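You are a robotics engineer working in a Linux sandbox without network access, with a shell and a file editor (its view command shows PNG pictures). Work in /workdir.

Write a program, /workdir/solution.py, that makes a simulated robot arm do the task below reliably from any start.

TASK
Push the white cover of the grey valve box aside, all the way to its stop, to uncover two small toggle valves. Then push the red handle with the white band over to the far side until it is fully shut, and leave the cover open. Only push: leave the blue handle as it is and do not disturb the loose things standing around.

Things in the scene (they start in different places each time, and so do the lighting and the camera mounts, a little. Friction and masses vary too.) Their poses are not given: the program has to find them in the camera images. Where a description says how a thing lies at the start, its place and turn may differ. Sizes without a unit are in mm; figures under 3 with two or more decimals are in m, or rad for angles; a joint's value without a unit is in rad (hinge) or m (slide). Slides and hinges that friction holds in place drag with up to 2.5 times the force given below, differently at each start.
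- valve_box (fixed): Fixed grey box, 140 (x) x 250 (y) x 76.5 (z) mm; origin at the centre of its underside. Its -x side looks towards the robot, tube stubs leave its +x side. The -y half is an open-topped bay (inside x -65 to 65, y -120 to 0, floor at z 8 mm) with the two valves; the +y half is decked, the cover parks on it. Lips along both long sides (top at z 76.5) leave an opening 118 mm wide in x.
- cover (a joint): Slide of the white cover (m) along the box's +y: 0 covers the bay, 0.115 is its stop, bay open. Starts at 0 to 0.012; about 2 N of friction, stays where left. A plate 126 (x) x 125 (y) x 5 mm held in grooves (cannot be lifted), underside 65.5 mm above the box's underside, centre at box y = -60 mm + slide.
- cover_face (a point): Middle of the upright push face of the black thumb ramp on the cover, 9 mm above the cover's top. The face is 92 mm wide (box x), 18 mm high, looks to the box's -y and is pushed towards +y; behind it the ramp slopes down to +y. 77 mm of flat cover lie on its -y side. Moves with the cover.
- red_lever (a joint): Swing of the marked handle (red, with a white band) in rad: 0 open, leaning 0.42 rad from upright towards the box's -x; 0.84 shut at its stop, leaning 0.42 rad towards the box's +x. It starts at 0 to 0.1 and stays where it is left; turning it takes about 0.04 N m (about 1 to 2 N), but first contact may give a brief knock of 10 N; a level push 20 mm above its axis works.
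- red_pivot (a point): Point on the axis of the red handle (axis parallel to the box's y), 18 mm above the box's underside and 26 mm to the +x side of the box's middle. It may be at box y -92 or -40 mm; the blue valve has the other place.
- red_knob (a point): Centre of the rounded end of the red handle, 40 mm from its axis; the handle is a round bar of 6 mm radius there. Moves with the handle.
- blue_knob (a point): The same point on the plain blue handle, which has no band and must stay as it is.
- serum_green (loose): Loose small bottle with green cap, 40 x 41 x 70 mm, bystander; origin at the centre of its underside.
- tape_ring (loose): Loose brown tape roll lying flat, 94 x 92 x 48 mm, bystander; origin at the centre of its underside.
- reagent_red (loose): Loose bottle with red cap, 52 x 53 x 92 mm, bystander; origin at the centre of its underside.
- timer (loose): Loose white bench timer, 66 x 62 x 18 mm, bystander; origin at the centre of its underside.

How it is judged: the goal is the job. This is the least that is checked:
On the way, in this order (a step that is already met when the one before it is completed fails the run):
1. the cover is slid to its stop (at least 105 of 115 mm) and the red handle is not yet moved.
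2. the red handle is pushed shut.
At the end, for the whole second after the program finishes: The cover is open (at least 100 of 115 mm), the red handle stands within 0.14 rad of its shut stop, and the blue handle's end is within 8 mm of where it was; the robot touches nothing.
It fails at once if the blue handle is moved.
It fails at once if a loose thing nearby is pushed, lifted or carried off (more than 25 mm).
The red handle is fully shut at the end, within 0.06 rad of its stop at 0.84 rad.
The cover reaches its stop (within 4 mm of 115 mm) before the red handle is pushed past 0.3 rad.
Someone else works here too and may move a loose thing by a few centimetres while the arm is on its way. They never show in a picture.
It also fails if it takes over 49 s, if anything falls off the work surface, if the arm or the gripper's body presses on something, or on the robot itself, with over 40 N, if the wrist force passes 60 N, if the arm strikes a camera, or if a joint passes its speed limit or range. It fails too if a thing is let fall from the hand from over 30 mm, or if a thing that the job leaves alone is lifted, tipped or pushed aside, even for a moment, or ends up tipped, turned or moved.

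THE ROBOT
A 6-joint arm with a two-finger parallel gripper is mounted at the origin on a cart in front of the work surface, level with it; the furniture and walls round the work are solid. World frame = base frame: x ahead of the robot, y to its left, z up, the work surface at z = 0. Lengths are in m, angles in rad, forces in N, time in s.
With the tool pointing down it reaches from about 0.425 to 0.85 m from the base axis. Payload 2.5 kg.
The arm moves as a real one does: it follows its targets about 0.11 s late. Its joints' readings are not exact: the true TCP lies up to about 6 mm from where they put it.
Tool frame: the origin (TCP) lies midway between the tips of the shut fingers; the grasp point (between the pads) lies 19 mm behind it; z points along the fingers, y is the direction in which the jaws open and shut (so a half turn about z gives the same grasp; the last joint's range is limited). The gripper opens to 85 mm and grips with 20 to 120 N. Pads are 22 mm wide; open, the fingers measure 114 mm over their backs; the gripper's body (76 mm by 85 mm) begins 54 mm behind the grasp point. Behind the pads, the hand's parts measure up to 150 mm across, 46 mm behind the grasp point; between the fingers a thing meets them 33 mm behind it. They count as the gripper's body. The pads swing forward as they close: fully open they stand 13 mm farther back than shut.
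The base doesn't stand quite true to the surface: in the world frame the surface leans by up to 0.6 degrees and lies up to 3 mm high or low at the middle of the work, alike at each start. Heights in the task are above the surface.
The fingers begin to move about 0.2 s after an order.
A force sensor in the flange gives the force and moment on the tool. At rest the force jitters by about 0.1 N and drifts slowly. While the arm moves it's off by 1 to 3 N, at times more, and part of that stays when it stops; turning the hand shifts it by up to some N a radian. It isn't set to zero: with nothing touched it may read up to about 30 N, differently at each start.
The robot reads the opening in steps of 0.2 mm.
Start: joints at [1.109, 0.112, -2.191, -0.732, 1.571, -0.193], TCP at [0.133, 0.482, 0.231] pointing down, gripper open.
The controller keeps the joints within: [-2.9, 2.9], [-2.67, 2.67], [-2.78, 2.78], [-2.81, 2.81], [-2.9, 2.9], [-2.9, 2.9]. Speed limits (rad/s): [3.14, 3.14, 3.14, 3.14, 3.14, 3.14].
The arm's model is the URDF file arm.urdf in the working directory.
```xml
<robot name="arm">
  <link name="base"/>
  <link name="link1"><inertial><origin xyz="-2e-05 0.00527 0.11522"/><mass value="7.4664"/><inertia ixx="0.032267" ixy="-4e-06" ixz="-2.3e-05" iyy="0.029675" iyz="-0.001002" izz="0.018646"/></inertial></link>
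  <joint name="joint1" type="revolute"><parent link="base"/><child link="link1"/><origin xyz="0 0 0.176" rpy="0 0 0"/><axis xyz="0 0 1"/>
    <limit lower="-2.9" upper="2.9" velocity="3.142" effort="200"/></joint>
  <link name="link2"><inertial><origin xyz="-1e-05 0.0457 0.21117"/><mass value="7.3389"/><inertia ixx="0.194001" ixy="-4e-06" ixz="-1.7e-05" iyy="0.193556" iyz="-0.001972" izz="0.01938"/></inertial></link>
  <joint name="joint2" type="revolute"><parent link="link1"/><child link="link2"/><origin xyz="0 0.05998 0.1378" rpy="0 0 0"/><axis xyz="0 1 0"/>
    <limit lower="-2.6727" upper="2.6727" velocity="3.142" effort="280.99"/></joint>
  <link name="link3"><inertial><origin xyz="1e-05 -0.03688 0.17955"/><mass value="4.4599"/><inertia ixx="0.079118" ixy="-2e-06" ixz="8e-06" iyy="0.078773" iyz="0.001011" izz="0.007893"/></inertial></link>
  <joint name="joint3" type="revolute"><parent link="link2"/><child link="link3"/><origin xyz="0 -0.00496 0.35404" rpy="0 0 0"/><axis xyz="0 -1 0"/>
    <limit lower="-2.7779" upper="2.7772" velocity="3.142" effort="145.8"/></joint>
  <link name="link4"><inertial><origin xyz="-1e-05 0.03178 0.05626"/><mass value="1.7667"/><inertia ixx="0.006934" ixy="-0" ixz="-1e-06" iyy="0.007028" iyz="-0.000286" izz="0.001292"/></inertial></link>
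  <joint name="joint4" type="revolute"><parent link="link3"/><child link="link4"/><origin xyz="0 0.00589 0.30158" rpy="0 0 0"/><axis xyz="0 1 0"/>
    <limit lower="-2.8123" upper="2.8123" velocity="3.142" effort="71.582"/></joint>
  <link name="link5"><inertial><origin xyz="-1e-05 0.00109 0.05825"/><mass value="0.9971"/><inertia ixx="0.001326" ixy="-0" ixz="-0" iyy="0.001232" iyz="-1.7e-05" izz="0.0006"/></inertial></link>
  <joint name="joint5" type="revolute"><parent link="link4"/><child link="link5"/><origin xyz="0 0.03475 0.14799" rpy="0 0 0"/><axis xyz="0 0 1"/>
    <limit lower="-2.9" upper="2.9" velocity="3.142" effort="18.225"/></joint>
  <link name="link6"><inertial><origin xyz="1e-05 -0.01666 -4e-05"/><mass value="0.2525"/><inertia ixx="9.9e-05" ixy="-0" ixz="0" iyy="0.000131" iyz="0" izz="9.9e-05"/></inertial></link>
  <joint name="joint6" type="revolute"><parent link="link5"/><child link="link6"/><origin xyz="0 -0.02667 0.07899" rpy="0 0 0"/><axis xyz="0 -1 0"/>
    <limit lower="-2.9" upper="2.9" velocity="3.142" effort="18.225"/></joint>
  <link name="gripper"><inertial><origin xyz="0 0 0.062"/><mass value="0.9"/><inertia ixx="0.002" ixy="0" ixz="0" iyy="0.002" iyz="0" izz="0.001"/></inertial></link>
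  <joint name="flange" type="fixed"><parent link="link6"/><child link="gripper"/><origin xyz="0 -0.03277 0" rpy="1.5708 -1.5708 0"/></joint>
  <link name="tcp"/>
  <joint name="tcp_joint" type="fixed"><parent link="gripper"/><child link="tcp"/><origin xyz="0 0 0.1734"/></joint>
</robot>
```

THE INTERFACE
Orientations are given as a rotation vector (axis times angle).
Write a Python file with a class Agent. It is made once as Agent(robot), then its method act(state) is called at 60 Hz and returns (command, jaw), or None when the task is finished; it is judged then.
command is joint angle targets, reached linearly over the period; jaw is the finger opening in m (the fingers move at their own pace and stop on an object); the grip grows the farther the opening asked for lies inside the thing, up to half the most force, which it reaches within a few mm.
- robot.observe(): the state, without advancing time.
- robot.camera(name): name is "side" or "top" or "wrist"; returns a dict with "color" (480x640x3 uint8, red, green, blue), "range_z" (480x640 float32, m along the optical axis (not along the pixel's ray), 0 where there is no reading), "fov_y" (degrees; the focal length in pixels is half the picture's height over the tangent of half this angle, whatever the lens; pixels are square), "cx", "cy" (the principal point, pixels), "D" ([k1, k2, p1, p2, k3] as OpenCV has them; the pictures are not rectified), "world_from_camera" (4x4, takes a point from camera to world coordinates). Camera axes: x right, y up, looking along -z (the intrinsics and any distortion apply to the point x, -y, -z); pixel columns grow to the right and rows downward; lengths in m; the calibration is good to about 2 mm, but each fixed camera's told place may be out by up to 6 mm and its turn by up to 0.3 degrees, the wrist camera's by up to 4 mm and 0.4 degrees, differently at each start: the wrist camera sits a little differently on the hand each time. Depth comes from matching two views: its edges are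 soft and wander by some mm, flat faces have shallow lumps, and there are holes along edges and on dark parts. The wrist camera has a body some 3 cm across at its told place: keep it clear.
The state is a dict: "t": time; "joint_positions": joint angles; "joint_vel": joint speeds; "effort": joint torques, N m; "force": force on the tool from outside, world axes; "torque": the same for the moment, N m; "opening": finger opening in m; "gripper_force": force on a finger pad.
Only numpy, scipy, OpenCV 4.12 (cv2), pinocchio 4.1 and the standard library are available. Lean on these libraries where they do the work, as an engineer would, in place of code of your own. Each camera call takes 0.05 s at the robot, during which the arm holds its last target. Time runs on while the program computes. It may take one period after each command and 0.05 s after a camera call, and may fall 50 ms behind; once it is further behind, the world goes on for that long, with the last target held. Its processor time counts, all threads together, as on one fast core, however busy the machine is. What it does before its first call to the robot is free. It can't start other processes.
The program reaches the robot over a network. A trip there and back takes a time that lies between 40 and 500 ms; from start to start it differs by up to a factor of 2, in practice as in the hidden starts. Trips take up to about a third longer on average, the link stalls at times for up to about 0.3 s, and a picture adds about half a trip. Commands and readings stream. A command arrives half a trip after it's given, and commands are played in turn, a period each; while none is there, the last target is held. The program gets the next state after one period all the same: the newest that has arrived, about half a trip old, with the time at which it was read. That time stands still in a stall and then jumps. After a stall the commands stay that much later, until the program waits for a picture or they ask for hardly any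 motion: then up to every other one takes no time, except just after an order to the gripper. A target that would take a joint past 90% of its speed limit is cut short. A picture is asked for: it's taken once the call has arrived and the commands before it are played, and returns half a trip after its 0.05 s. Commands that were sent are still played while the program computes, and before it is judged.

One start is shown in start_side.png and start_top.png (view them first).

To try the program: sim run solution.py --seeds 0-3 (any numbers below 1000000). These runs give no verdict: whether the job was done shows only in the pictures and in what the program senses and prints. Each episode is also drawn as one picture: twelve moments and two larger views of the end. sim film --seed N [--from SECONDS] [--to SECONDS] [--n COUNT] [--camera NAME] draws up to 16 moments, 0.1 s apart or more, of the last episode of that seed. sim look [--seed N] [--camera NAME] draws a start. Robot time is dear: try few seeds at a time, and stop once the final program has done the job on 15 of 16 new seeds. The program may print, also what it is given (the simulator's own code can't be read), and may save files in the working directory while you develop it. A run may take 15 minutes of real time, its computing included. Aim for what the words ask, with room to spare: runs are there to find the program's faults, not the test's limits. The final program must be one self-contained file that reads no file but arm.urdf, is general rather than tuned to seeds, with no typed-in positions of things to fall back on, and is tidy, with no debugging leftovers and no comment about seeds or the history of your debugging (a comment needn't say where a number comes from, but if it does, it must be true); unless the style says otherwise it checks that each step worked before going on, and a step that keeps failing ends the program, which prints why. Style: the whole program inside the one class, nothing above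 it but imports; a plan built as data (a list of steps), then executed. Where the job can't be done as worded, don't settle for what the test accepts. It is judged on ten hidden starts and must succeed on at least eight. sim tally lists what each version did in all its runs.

View /workdir/start_side.png

View /workdir/start_top.png

```bash
cd /workdir; ls -la; sim --help; sim run --help; sim film --help; sim look --help; nproc; python -V; cat arm.urdf | head -50
```

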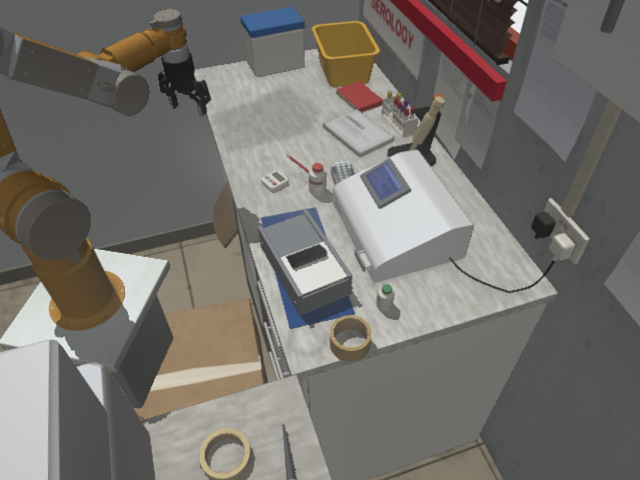

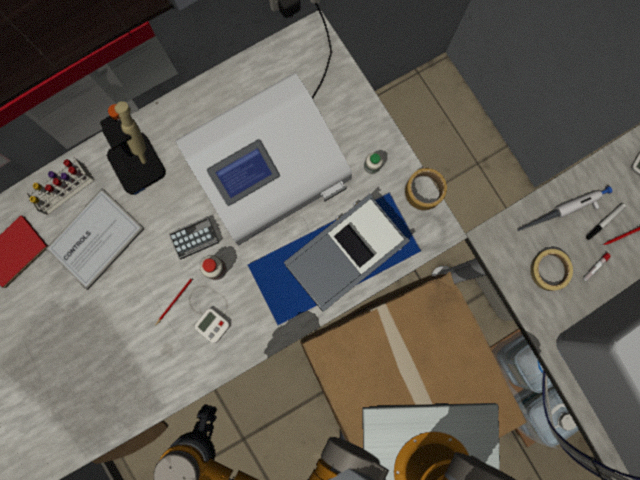

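```text
total 900
drwxr-xr-x  3 agent agent   4096 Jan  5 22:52 .
drwxr-xr-x 23 root  root    4096 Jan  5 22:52 ..
-rw-r--r--  1 agent agent   3065 Jan  1  1970 arm.urdf
drwxr-xr-x  2 agent agent   4096 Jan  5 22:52 pics
-rw-r--r--  1 agent agent 355123 Jan  1  1970 start_side.png
-rw-r--r--  1 agent agent 548416 Jan  1  1970 start_top.png
usage: sim [-h] {run,look,film,tally} ...

positional arguments:
  {run,look,film,tally}

options:
  -h, --help            show this help message and exit
usage: sim run [-h] [--seeds SEEDS] [--film] program

positional arguments:
  program

options:
  -h, --help     show this help message and exit
  --seeds SEEDS
  --film
usage: sim film [-h] [--seed SEED] [--from START] [--to STOP] [--n N]
                [--camera CAMERA]

options:
  -h, --help       show this help message and exit
  --seed SEED
  --from START
  --to STOP
  --n N
  --camera CAMERA
usage: sim look [-h] [--seed SEED] [--camera CAMERA]

options:
  -h, --help       show this help message and exit
  --seed SEED
  --camera CAMERA
4
Python 3.13.15
<robot name="arm">
  <link name="base"/>
  <link name="link1"><inertial><origin xyz="-2e-05 0.00527 0.11522"/><mass value="7.4664"/><inertia ixx="0.032267" ixy="-4e-06" ixz="-2.3e-05" iyy="0.029675" iyz="-0.001002" izz="0.018646"/></inertial></link>
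  <joint name="joint1" type="revolute"><parent link="base"/><child link="link1"/><origin xyz="0 0 0.176" rpy="0 0 0"/><axis xyz="0 0 1"/>
    <limit lower="-2.9" upper="2.9" velocity="3.142" effort="200"/></joint>
  <link name="link2"><inertial><origin xyz="-1e-05 0.0457 0.21117"/><mass value="7.3389"/><inertia ixx="0.194001" ixy="-4e-06" ixz="-1.7e-05" iyy="0.193556" iyz="-0.001972" izz="0.01938"/></inertial></link>
  <joint name="joint2" type="revolute"><parent link="link1"/><child link="link2"/><origin xyz="0 0.05998 0.1378" rpy="0 0 0"/><axis xyz="0 1 0"/>
    <limit lower="-2.6727" upper="2.6727" velocity="3.142" effort="280.99"/></joint>
  <link name="link3"><inertial><origin xyz="1e-05 -0.03688 0.17955"/><mass value="4.4599"/><inertia ixx="0.079118" ixy="-2e-06" ixz="8e-06" iyy="0.078773" iyz="0.001011" izz="0.007893"/></inertial></link>
  <joint name="joint3" type="revolute"><parent link="link2"/><child link="link3"/><origin xyz="0 -0.00496 0.35404" rpy="0 0 0"/><axis xyz="0 -1 0"/>
    <limit lower="-2.7779" upper="2.7772" velocity="3.142" effort="145.8"/></joint>
  <link name="link4"><inertial><origin xyz="-1e-05 0.03178 0.05626"/><mass value="1.7667"/><inertia ixx="0.006934" ixy="-0" ixz="-1e-06" iyy="0.007028" iyz="-0.000286" izz="0.001292"/></inertial></link>
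  <joint name="joint4" type="revolute"><parent link="link3"/><child link="link4"/><origin xyz="0 0.00589 0.30158" rpy="0 0 0"/><axis xyz="0 1 0"/>
    <limit lower="-2.8123" upper="2.8123" velocity="3.142" effort="71.582"/></joint>
  <link name="link5"><inertial><origin xyz="-1e-05 0.00109 0.05825"/><mass value="0.9971"/><inertia ixx="0.001326" ixy="-0" ixz="-0" iyy="0.001232" iyz="-1.7e-05" izz="0.0006"/></inertial></link>
  <joint name="joint5" type="revolute"><parent link="link4"/><child link="link5"/><origin xyz="0 0.03475 0.14799" rpy="0 0 0"/><axis xyz="0 0 1"/>
    <limit lower="-2.9" upper="2.9" velocity="3.142" effort="18.225"/></joint>
  <link name="link6"><inertial><origin xyz="1e-05 -0.01666 -4e-05"/><mass value="0.2525"/><inertia ixx="9.9e-05" ixy="-0" ixz="0" iyy="0.000131" iyz="0" izz="9.9e-05"/></inertial></link>
  <joint name="joint6" type="revolute"><parent link="link5"/><child link="link6"/><origin xyz="0 -0.02667 0.07899" rpy="0 0 0"/><axis xyz="0 -1 0"/>
    <limit lower="-2.9" upper="2.9" velocity="3.142" effort="18.225"/></joint>
  <link name="gripper"><inertial><origin xyz="0 0 0.062"/><mass value="0.9"/><inertia ixx="0.002" ixy="0" ixz="0" iyy="0.002" iyz="0" izz="0.001"/></inertial></link>
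  <joint name="flange" type="fixed"><parent link="link6"/><child link="gripper"/><origin xyz="0 -0.03277 0" rpy="1.5708 -1.5708 0"/></joint>
  <link name="tcp"/>
  <joint name="tcp_joint" type="fixed"><parent link="gripper"/><child link="tcp"/><origin xyz="0 0 0.1734"/></joint>
</robot>
```

```bash
cd /workdir; mkdir -p dev; cat > dev/grab.py <<'E'
import numpy as np, pickle, time
class Agent:
    def __init__(s, robot):
        s.r=robot
    def act(s, st):
        d={n:s.r.camera(n) for n in ("top","side","wrist")}
        d['state']=st
        print(st, s.r.observe()['t'])
        for n in ("top","side","wrist"): print(n,{k:v for k,v in d[n].items() if k not in('color','range_z')})
        pickle.dump(d,open('dev/g_%d.pkl'%(time.time()*1000),'wb'))
        return None
E
sim run dev/grab.py --seeds 0-3; ls dev pics; for i in 4 5 6 7 8 9; do sim look --seed $i --camera top; done
```

```text
seed 0: ran (1.67 s)
  peaks (forces smoothed over 0.04 s; joint_speed as a share of its limit): {'wrist_N': 0.04, 'joint_speed': 0.0}
  printed:
    {'t': 0.0, 'joint_positions': array([ 1.10956169,  0.11152437, -2.19107788, -0.72715024,  1.57081846,
           -0.19250502]), 'joint_vel': array([ 6.20011221e-04, -4.41133620e-04, -1.26619937e-03, -9.37450731e-04,
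           -8.12899823e-04,  4.37143102e-05]), 'effort': array([-3.46036482e-01, -3.02293980e+01,  2.24447732e+01, -5.86641270e+00,
           -9.42422658e-03,  4.46539875e-03]), 'force': array([  6.84880269,  12.67855031, -21.20564222]), 'torque': array([ 0.3243794 , -0.41033737, -0.13960004]), 'gripper_force': 0.0, 'opening': 0.08547} 0.35
    top {'fov_y': 44.38882475247485, 'cx': 317.45803518420524, 'cy': 242.60517965458783, 'D': array([-0.15196054,  0.        ,  0.        ,  0.        ,  0.        ]), 'world_from_camera': array([[ 2.65155315e-03,  9.93042532e-01, -1.17726371e-01,
             3.99372798e-01],
           [-9.99996156e-01,  2.53772156e-03, -1.11680597e-03,
             2.74167015e-01],
           [-8.10279074e-04,  1.17728880e-01,  9.93045444e-01,
             1.38083399e+00],
           [ 0.00000000e+00,  0.00000000e+00,  0.00000000e+00,
             1.00000000e+00]])}
    side {'fov_y': 48.75607801774745, 'cx': 322.07954805497366, 'cy': 236.64604849734295, 'D': array([-0.04648104,  0.        ,  0.        ,  0.        ,  0.        ]), 'world_from_camera': array([[ 0.98365398, -0.11466393,  0.13884176,  0.71404837],
           [ 0.17846359,  0.72351546, -0.66684041, -0.62086004],
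           [-0.02399161,  0.68071842,  0.7321522 ,  1.03263593],
           [ 0.        ,  0.        ,  0.        ,  1.        ]])}
    wrist {'fov_y': 60.917494829701276, 'cx': 322.94512714900947, 'cy': 247.72887119859217, 'D': array([-0.00580418,  0.        ,  0.        ,  0.        ,  0.        ]), 'world_from_camera': array([[ 9.64170950e-01,  2.54515133e-01,  7.48092637e-02,
             1.57662031e-01],
           [-2.65281082e-01,  9.25644773e-01,  2.69829022e-01,
             5.47461365e-01],
           [-5.71234571e-04, -2.80006787e-01,  9.59997851e-01,
             3.72694389e-01],
           [ 0.00000000e+00,  0.00000000e+00,  0.00000000e+00,
             1.00000000e+00]])}
seed 1: ran (1.64 s)
  peaks (forces smoothed over 0.04 s; joint_speed as a share of its limit): {'wrist_N': 0.04, 'joint_speed': 0.0}
  printed:
    {'t': 0.0, 'joint_positions': array([ 1.10956405,  0.11152653, -2.19108116, -0.72715259,  1.57081913,
           -0.19249879]), 'joint_vel': array([-0.00024045,  0.00016543, -0.00108268, -0.00047137,  0.00158149,
            0.00112942]), 'effort': array([-3.43600493e-01, -3.02441284e+01,  2.24503329e+01, -5.86474446e+00,
            2.98903555e-03,  1.04329077e-02]), 'force': array([  1.75409458, -12.43252231,  -5.47748869]), 'torque': array([-0.13179367,  0.04496589, -0.12987313]), 'gripper_force': 0.0, 'opening': 0.08547} 0.325
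    top {'fov_y': 44.38882475247485, 'cx': 317.45803518420524, 'cy': 242.60517965458783, 'D': array([-0.15196054,  0.        ,  0.        ,  0.        ,  0.        ]), 'world_from_camera': array([[-0.01919384,  0.99545783, -0.09324866,  0.39911033],
           [-0.99981362, -0.01891641,  0.00385816,  0.26348873],
           [ 0.00207671,  0.09330534,  0.99563538,  1.37632309],
           [ 0.        ,  0.        ,  0.        ,  1.        ]])}
    side {'fov_y': 48.75607801774745, 'cx': 322.07954805497366, 'cy': 236.64604849734295, 'D': array([-0.04648104,  0.        ,  0.        ,  0.        ,  0.        ]), 'world_from_camera': array([[ 0.9783721 , -0.14434851,  0.14816053,  0.7318297 ],
           [ 0.20623337,  0.73607982, -0.64471257, -0.61593173],
           [-0.01599468,  0.66132443,  0.74992944,  1.05569994],
           [ 0.        ,  0.        ,  0.        ,  1.        ]])}
    wrist {'fov_y': 60.917494829701276, 'cx': 322.94512714900947, 'cy': 247.72887119859217, 'D': array([-0.00580418,  0.        ,  0.        ,  0.        ,  0.        ]), 'world_from_camera': array([[ 9.64170864e-01,  2.54515214e-01,  7.48100939e-02,
             1.57662659e-01],
           [-2.65281393e-01,  9.25644295e-01,  2.69830356e-01,
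             5.47460704e-01],
           [-5.71605918e-04, -2.80008293e-01,  9.59997411e-01,
             3.72689847e-01],
           [ 0.00000000e+00,  0.00000000e+00,  0.00000000e+00,
             1.00000000e+00]])}
seed 2: ran (1.77 s)
  peaks (forces smoothed over 0.04 s; joint_speed as a share of its limit): {'wrist_N': 0.04, 'joint_speed': 0.0}
  printed:
    {'t': 0.0, 'joint_positions': array([ 1.10956722,  0.11152661, -2.19107965, -0.72715046,  1.57081656,
           -0.1924969 ]), 'joint_vel': array([-3.95614806e-04, -6.11444674e-04,  7.71133813e-04,  2.93569599e-05,
            9.78569593e-04, -8.71220972e-04]), 'effort': array([-3.45996128e-01, -3.02540304e+01,  2.24443342e+01, -5.86663664e+00,
           -8.40493124e-03, -8.11969802e-03]), 'force': array([ -0.51640199,  -4.4533459 , -18.29010647]), 'torque': array([ 0.13482872,  0.2595411 , -0.06567585]), 'gripper_force': 0.0, 'opening': 0.08547} 0.4417
    top {'fov_y': 44.38882475247485, 'cx': 317.45803518420524, 'cy': 242.60517965458783, 'D': array([-0.15196054,  0.        ,  0.        ,  0.        ,  0.        ]), 'world_from_camera': array([[-0.02932153,  0.99303495, -0.11411326,  0.38563105],
           [-0.99953013, -0.03014865, -0.00552885,  0.25588504],
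           [-0.0089307 ,  0.11389752,  0.99345236,  1.40528841],
           [ 0.        ,  0.        ,  0.        ,  1.        ]])}
    side {'fov_y': 48.75607801774745, 'cx': 322.07954805497366, 'cy': 236.64604849734295, 'D': array([-0.04648104,  0.        ,  0.        ,  0.        ,  0.        ]), 'world_from_camera': array([[ 0.98335672, -0.11951831,  0.1368391 ,  0.73686626],
           [ 0.18085578,  0.71582035, -0.67445712, -0.62097086],
           [-0.01734224,  0.68798009,  0.72552233,  1.05072969],
           [ 0.        ,  0.        ,  0.        ,  1.        ]])}
    wrist {'fov_y': 60.917494829701276, 'cx': 322.94512714900947, 'cy': 247.72887119859217, 'D': array([-0.00580418,  0.        ,  0.        ,  0.        ,  0.        ]), 'world_from_camera': array([[ 9.64170997e-01,  2.54516455e-01,  7.48041667e-02,
             1.57666861e-01],
           [-2.65280918e-01,  9.25647882e-01,  2.69818518e-01,
             5.47467370e-01],
           [-5.69065740e-04, -2.79995308e-01,  9.60001200e-01,
             3.72693219e-01],
           [ 0.00000000e+00,  0.00000000e+00,  0.00000000e+00,
             1.00000000e+00]])}
seed 3: ran (1.67 s)
  peaks (forces smoothed over 0.04 s; joint_speed as a share of its limit): {'wrist_N': 0.04, 'joint_speed': 0.0}
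  printed:
    {'t': 0.0, 'joint_positions': array([ 1.10956493,  0.11152619, -2.191082  , -0.72715073,  1.5708223 ,
           -0.19250003]), 'joint_vel': array([-6.00531003e-04,  5.67785112e-04,  1.16040527e-04,  2.77046372e-04,
           -2.11961338e-05, -5.79017194e-04]), 'effort': array([-3.55398057e-01, -3.02706666e+01,  2.24418035e+01, -5.85403394e+00,
           -3.10403969e-03, -1.63886928e-03]), 'force': array([6.08944612, 0.21608282, 1.03855972]), 'torque': array([ 0.00323675, -0.08040979, -0.03883648]), 'gripper_force': 0.0, 'opening': 0.08547} 0.35
    top {'fov_y': 44.38882475247485, 'cx': 317.45803518420524, 'cy': 242.60517965458783, 'D': array([-0.15196054,  0.        ,  0.        ,  0.        ,  0.        ]), 'world_from_camera': array([[-0.01249456,  0.9948374 , -0.10070964,  0.40083706],
           [-0.99989992, -0.01309917, -0.00534444,  0.255473  ],
           [-0.00663606,  0.10063279,  0.9949015 ,  1.40007315],
           [ 0.        ,  0.        ,  0.        ,  1.        ]])}
    side {'fov_y': 48.75607801774745, 'cx': 322.07954805497366, 'cy': 236.64604849734295, 'D': array([-0.04648104,  0.        ,  0.        ,  0.        ,  0.        ]), 'world_from_camera': array([[ 0.98145372, -0.14804341,  0.12178568,  0.71379127],
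           [ 0.1914035 ,  0.72150102, -0.66543292, -0.62341881],
           [ 0.01064447,  0.67640182,  0.73645589,  1.0476179 ],
           [ 0.        ,  0.        ,  0.        ,  1.        ]])}
    wrist {'fov_y': 60.917494829701276, 'cx': 322.94512714900947, 'cy': 247.72887119859217, 'D': array([-0.00580418,  0.        ,  0.        ,  0.        ,  0.        ]), 'world_from_camera': array([[ 9.64171084e-01,  2.54515011e-01,  7.48079555e-02,
             1.57663232e-01],
           [-2.65280597e-01,  9.25645711e-01,  2.69826282e-01,
             5.47463117e-01],
           [-5.70823932e-04, -2.80003798e-01,  9.59998723e-01,
             3.72693639e-01],
           [ 0.00000000e+00,  0.00000000e+00,  0.00000000e+00,
             1.00000000e+00]])}
4 run
dev:
g_1799215498209.pkl
g_1799215498218.pkl
g_1799215498238.pkl
g_1799215498385.pkl
grab.py

pics:
picture: /workdir/pics/look_1.png
picture: /workdir/pics/look_2.png
picture: /workdir/pics/look_3.png
picture: /workdir/pics/look_4.png
picture: /workdir/pics/look_5.png
picture: /workdir/pics/look_6.png
```

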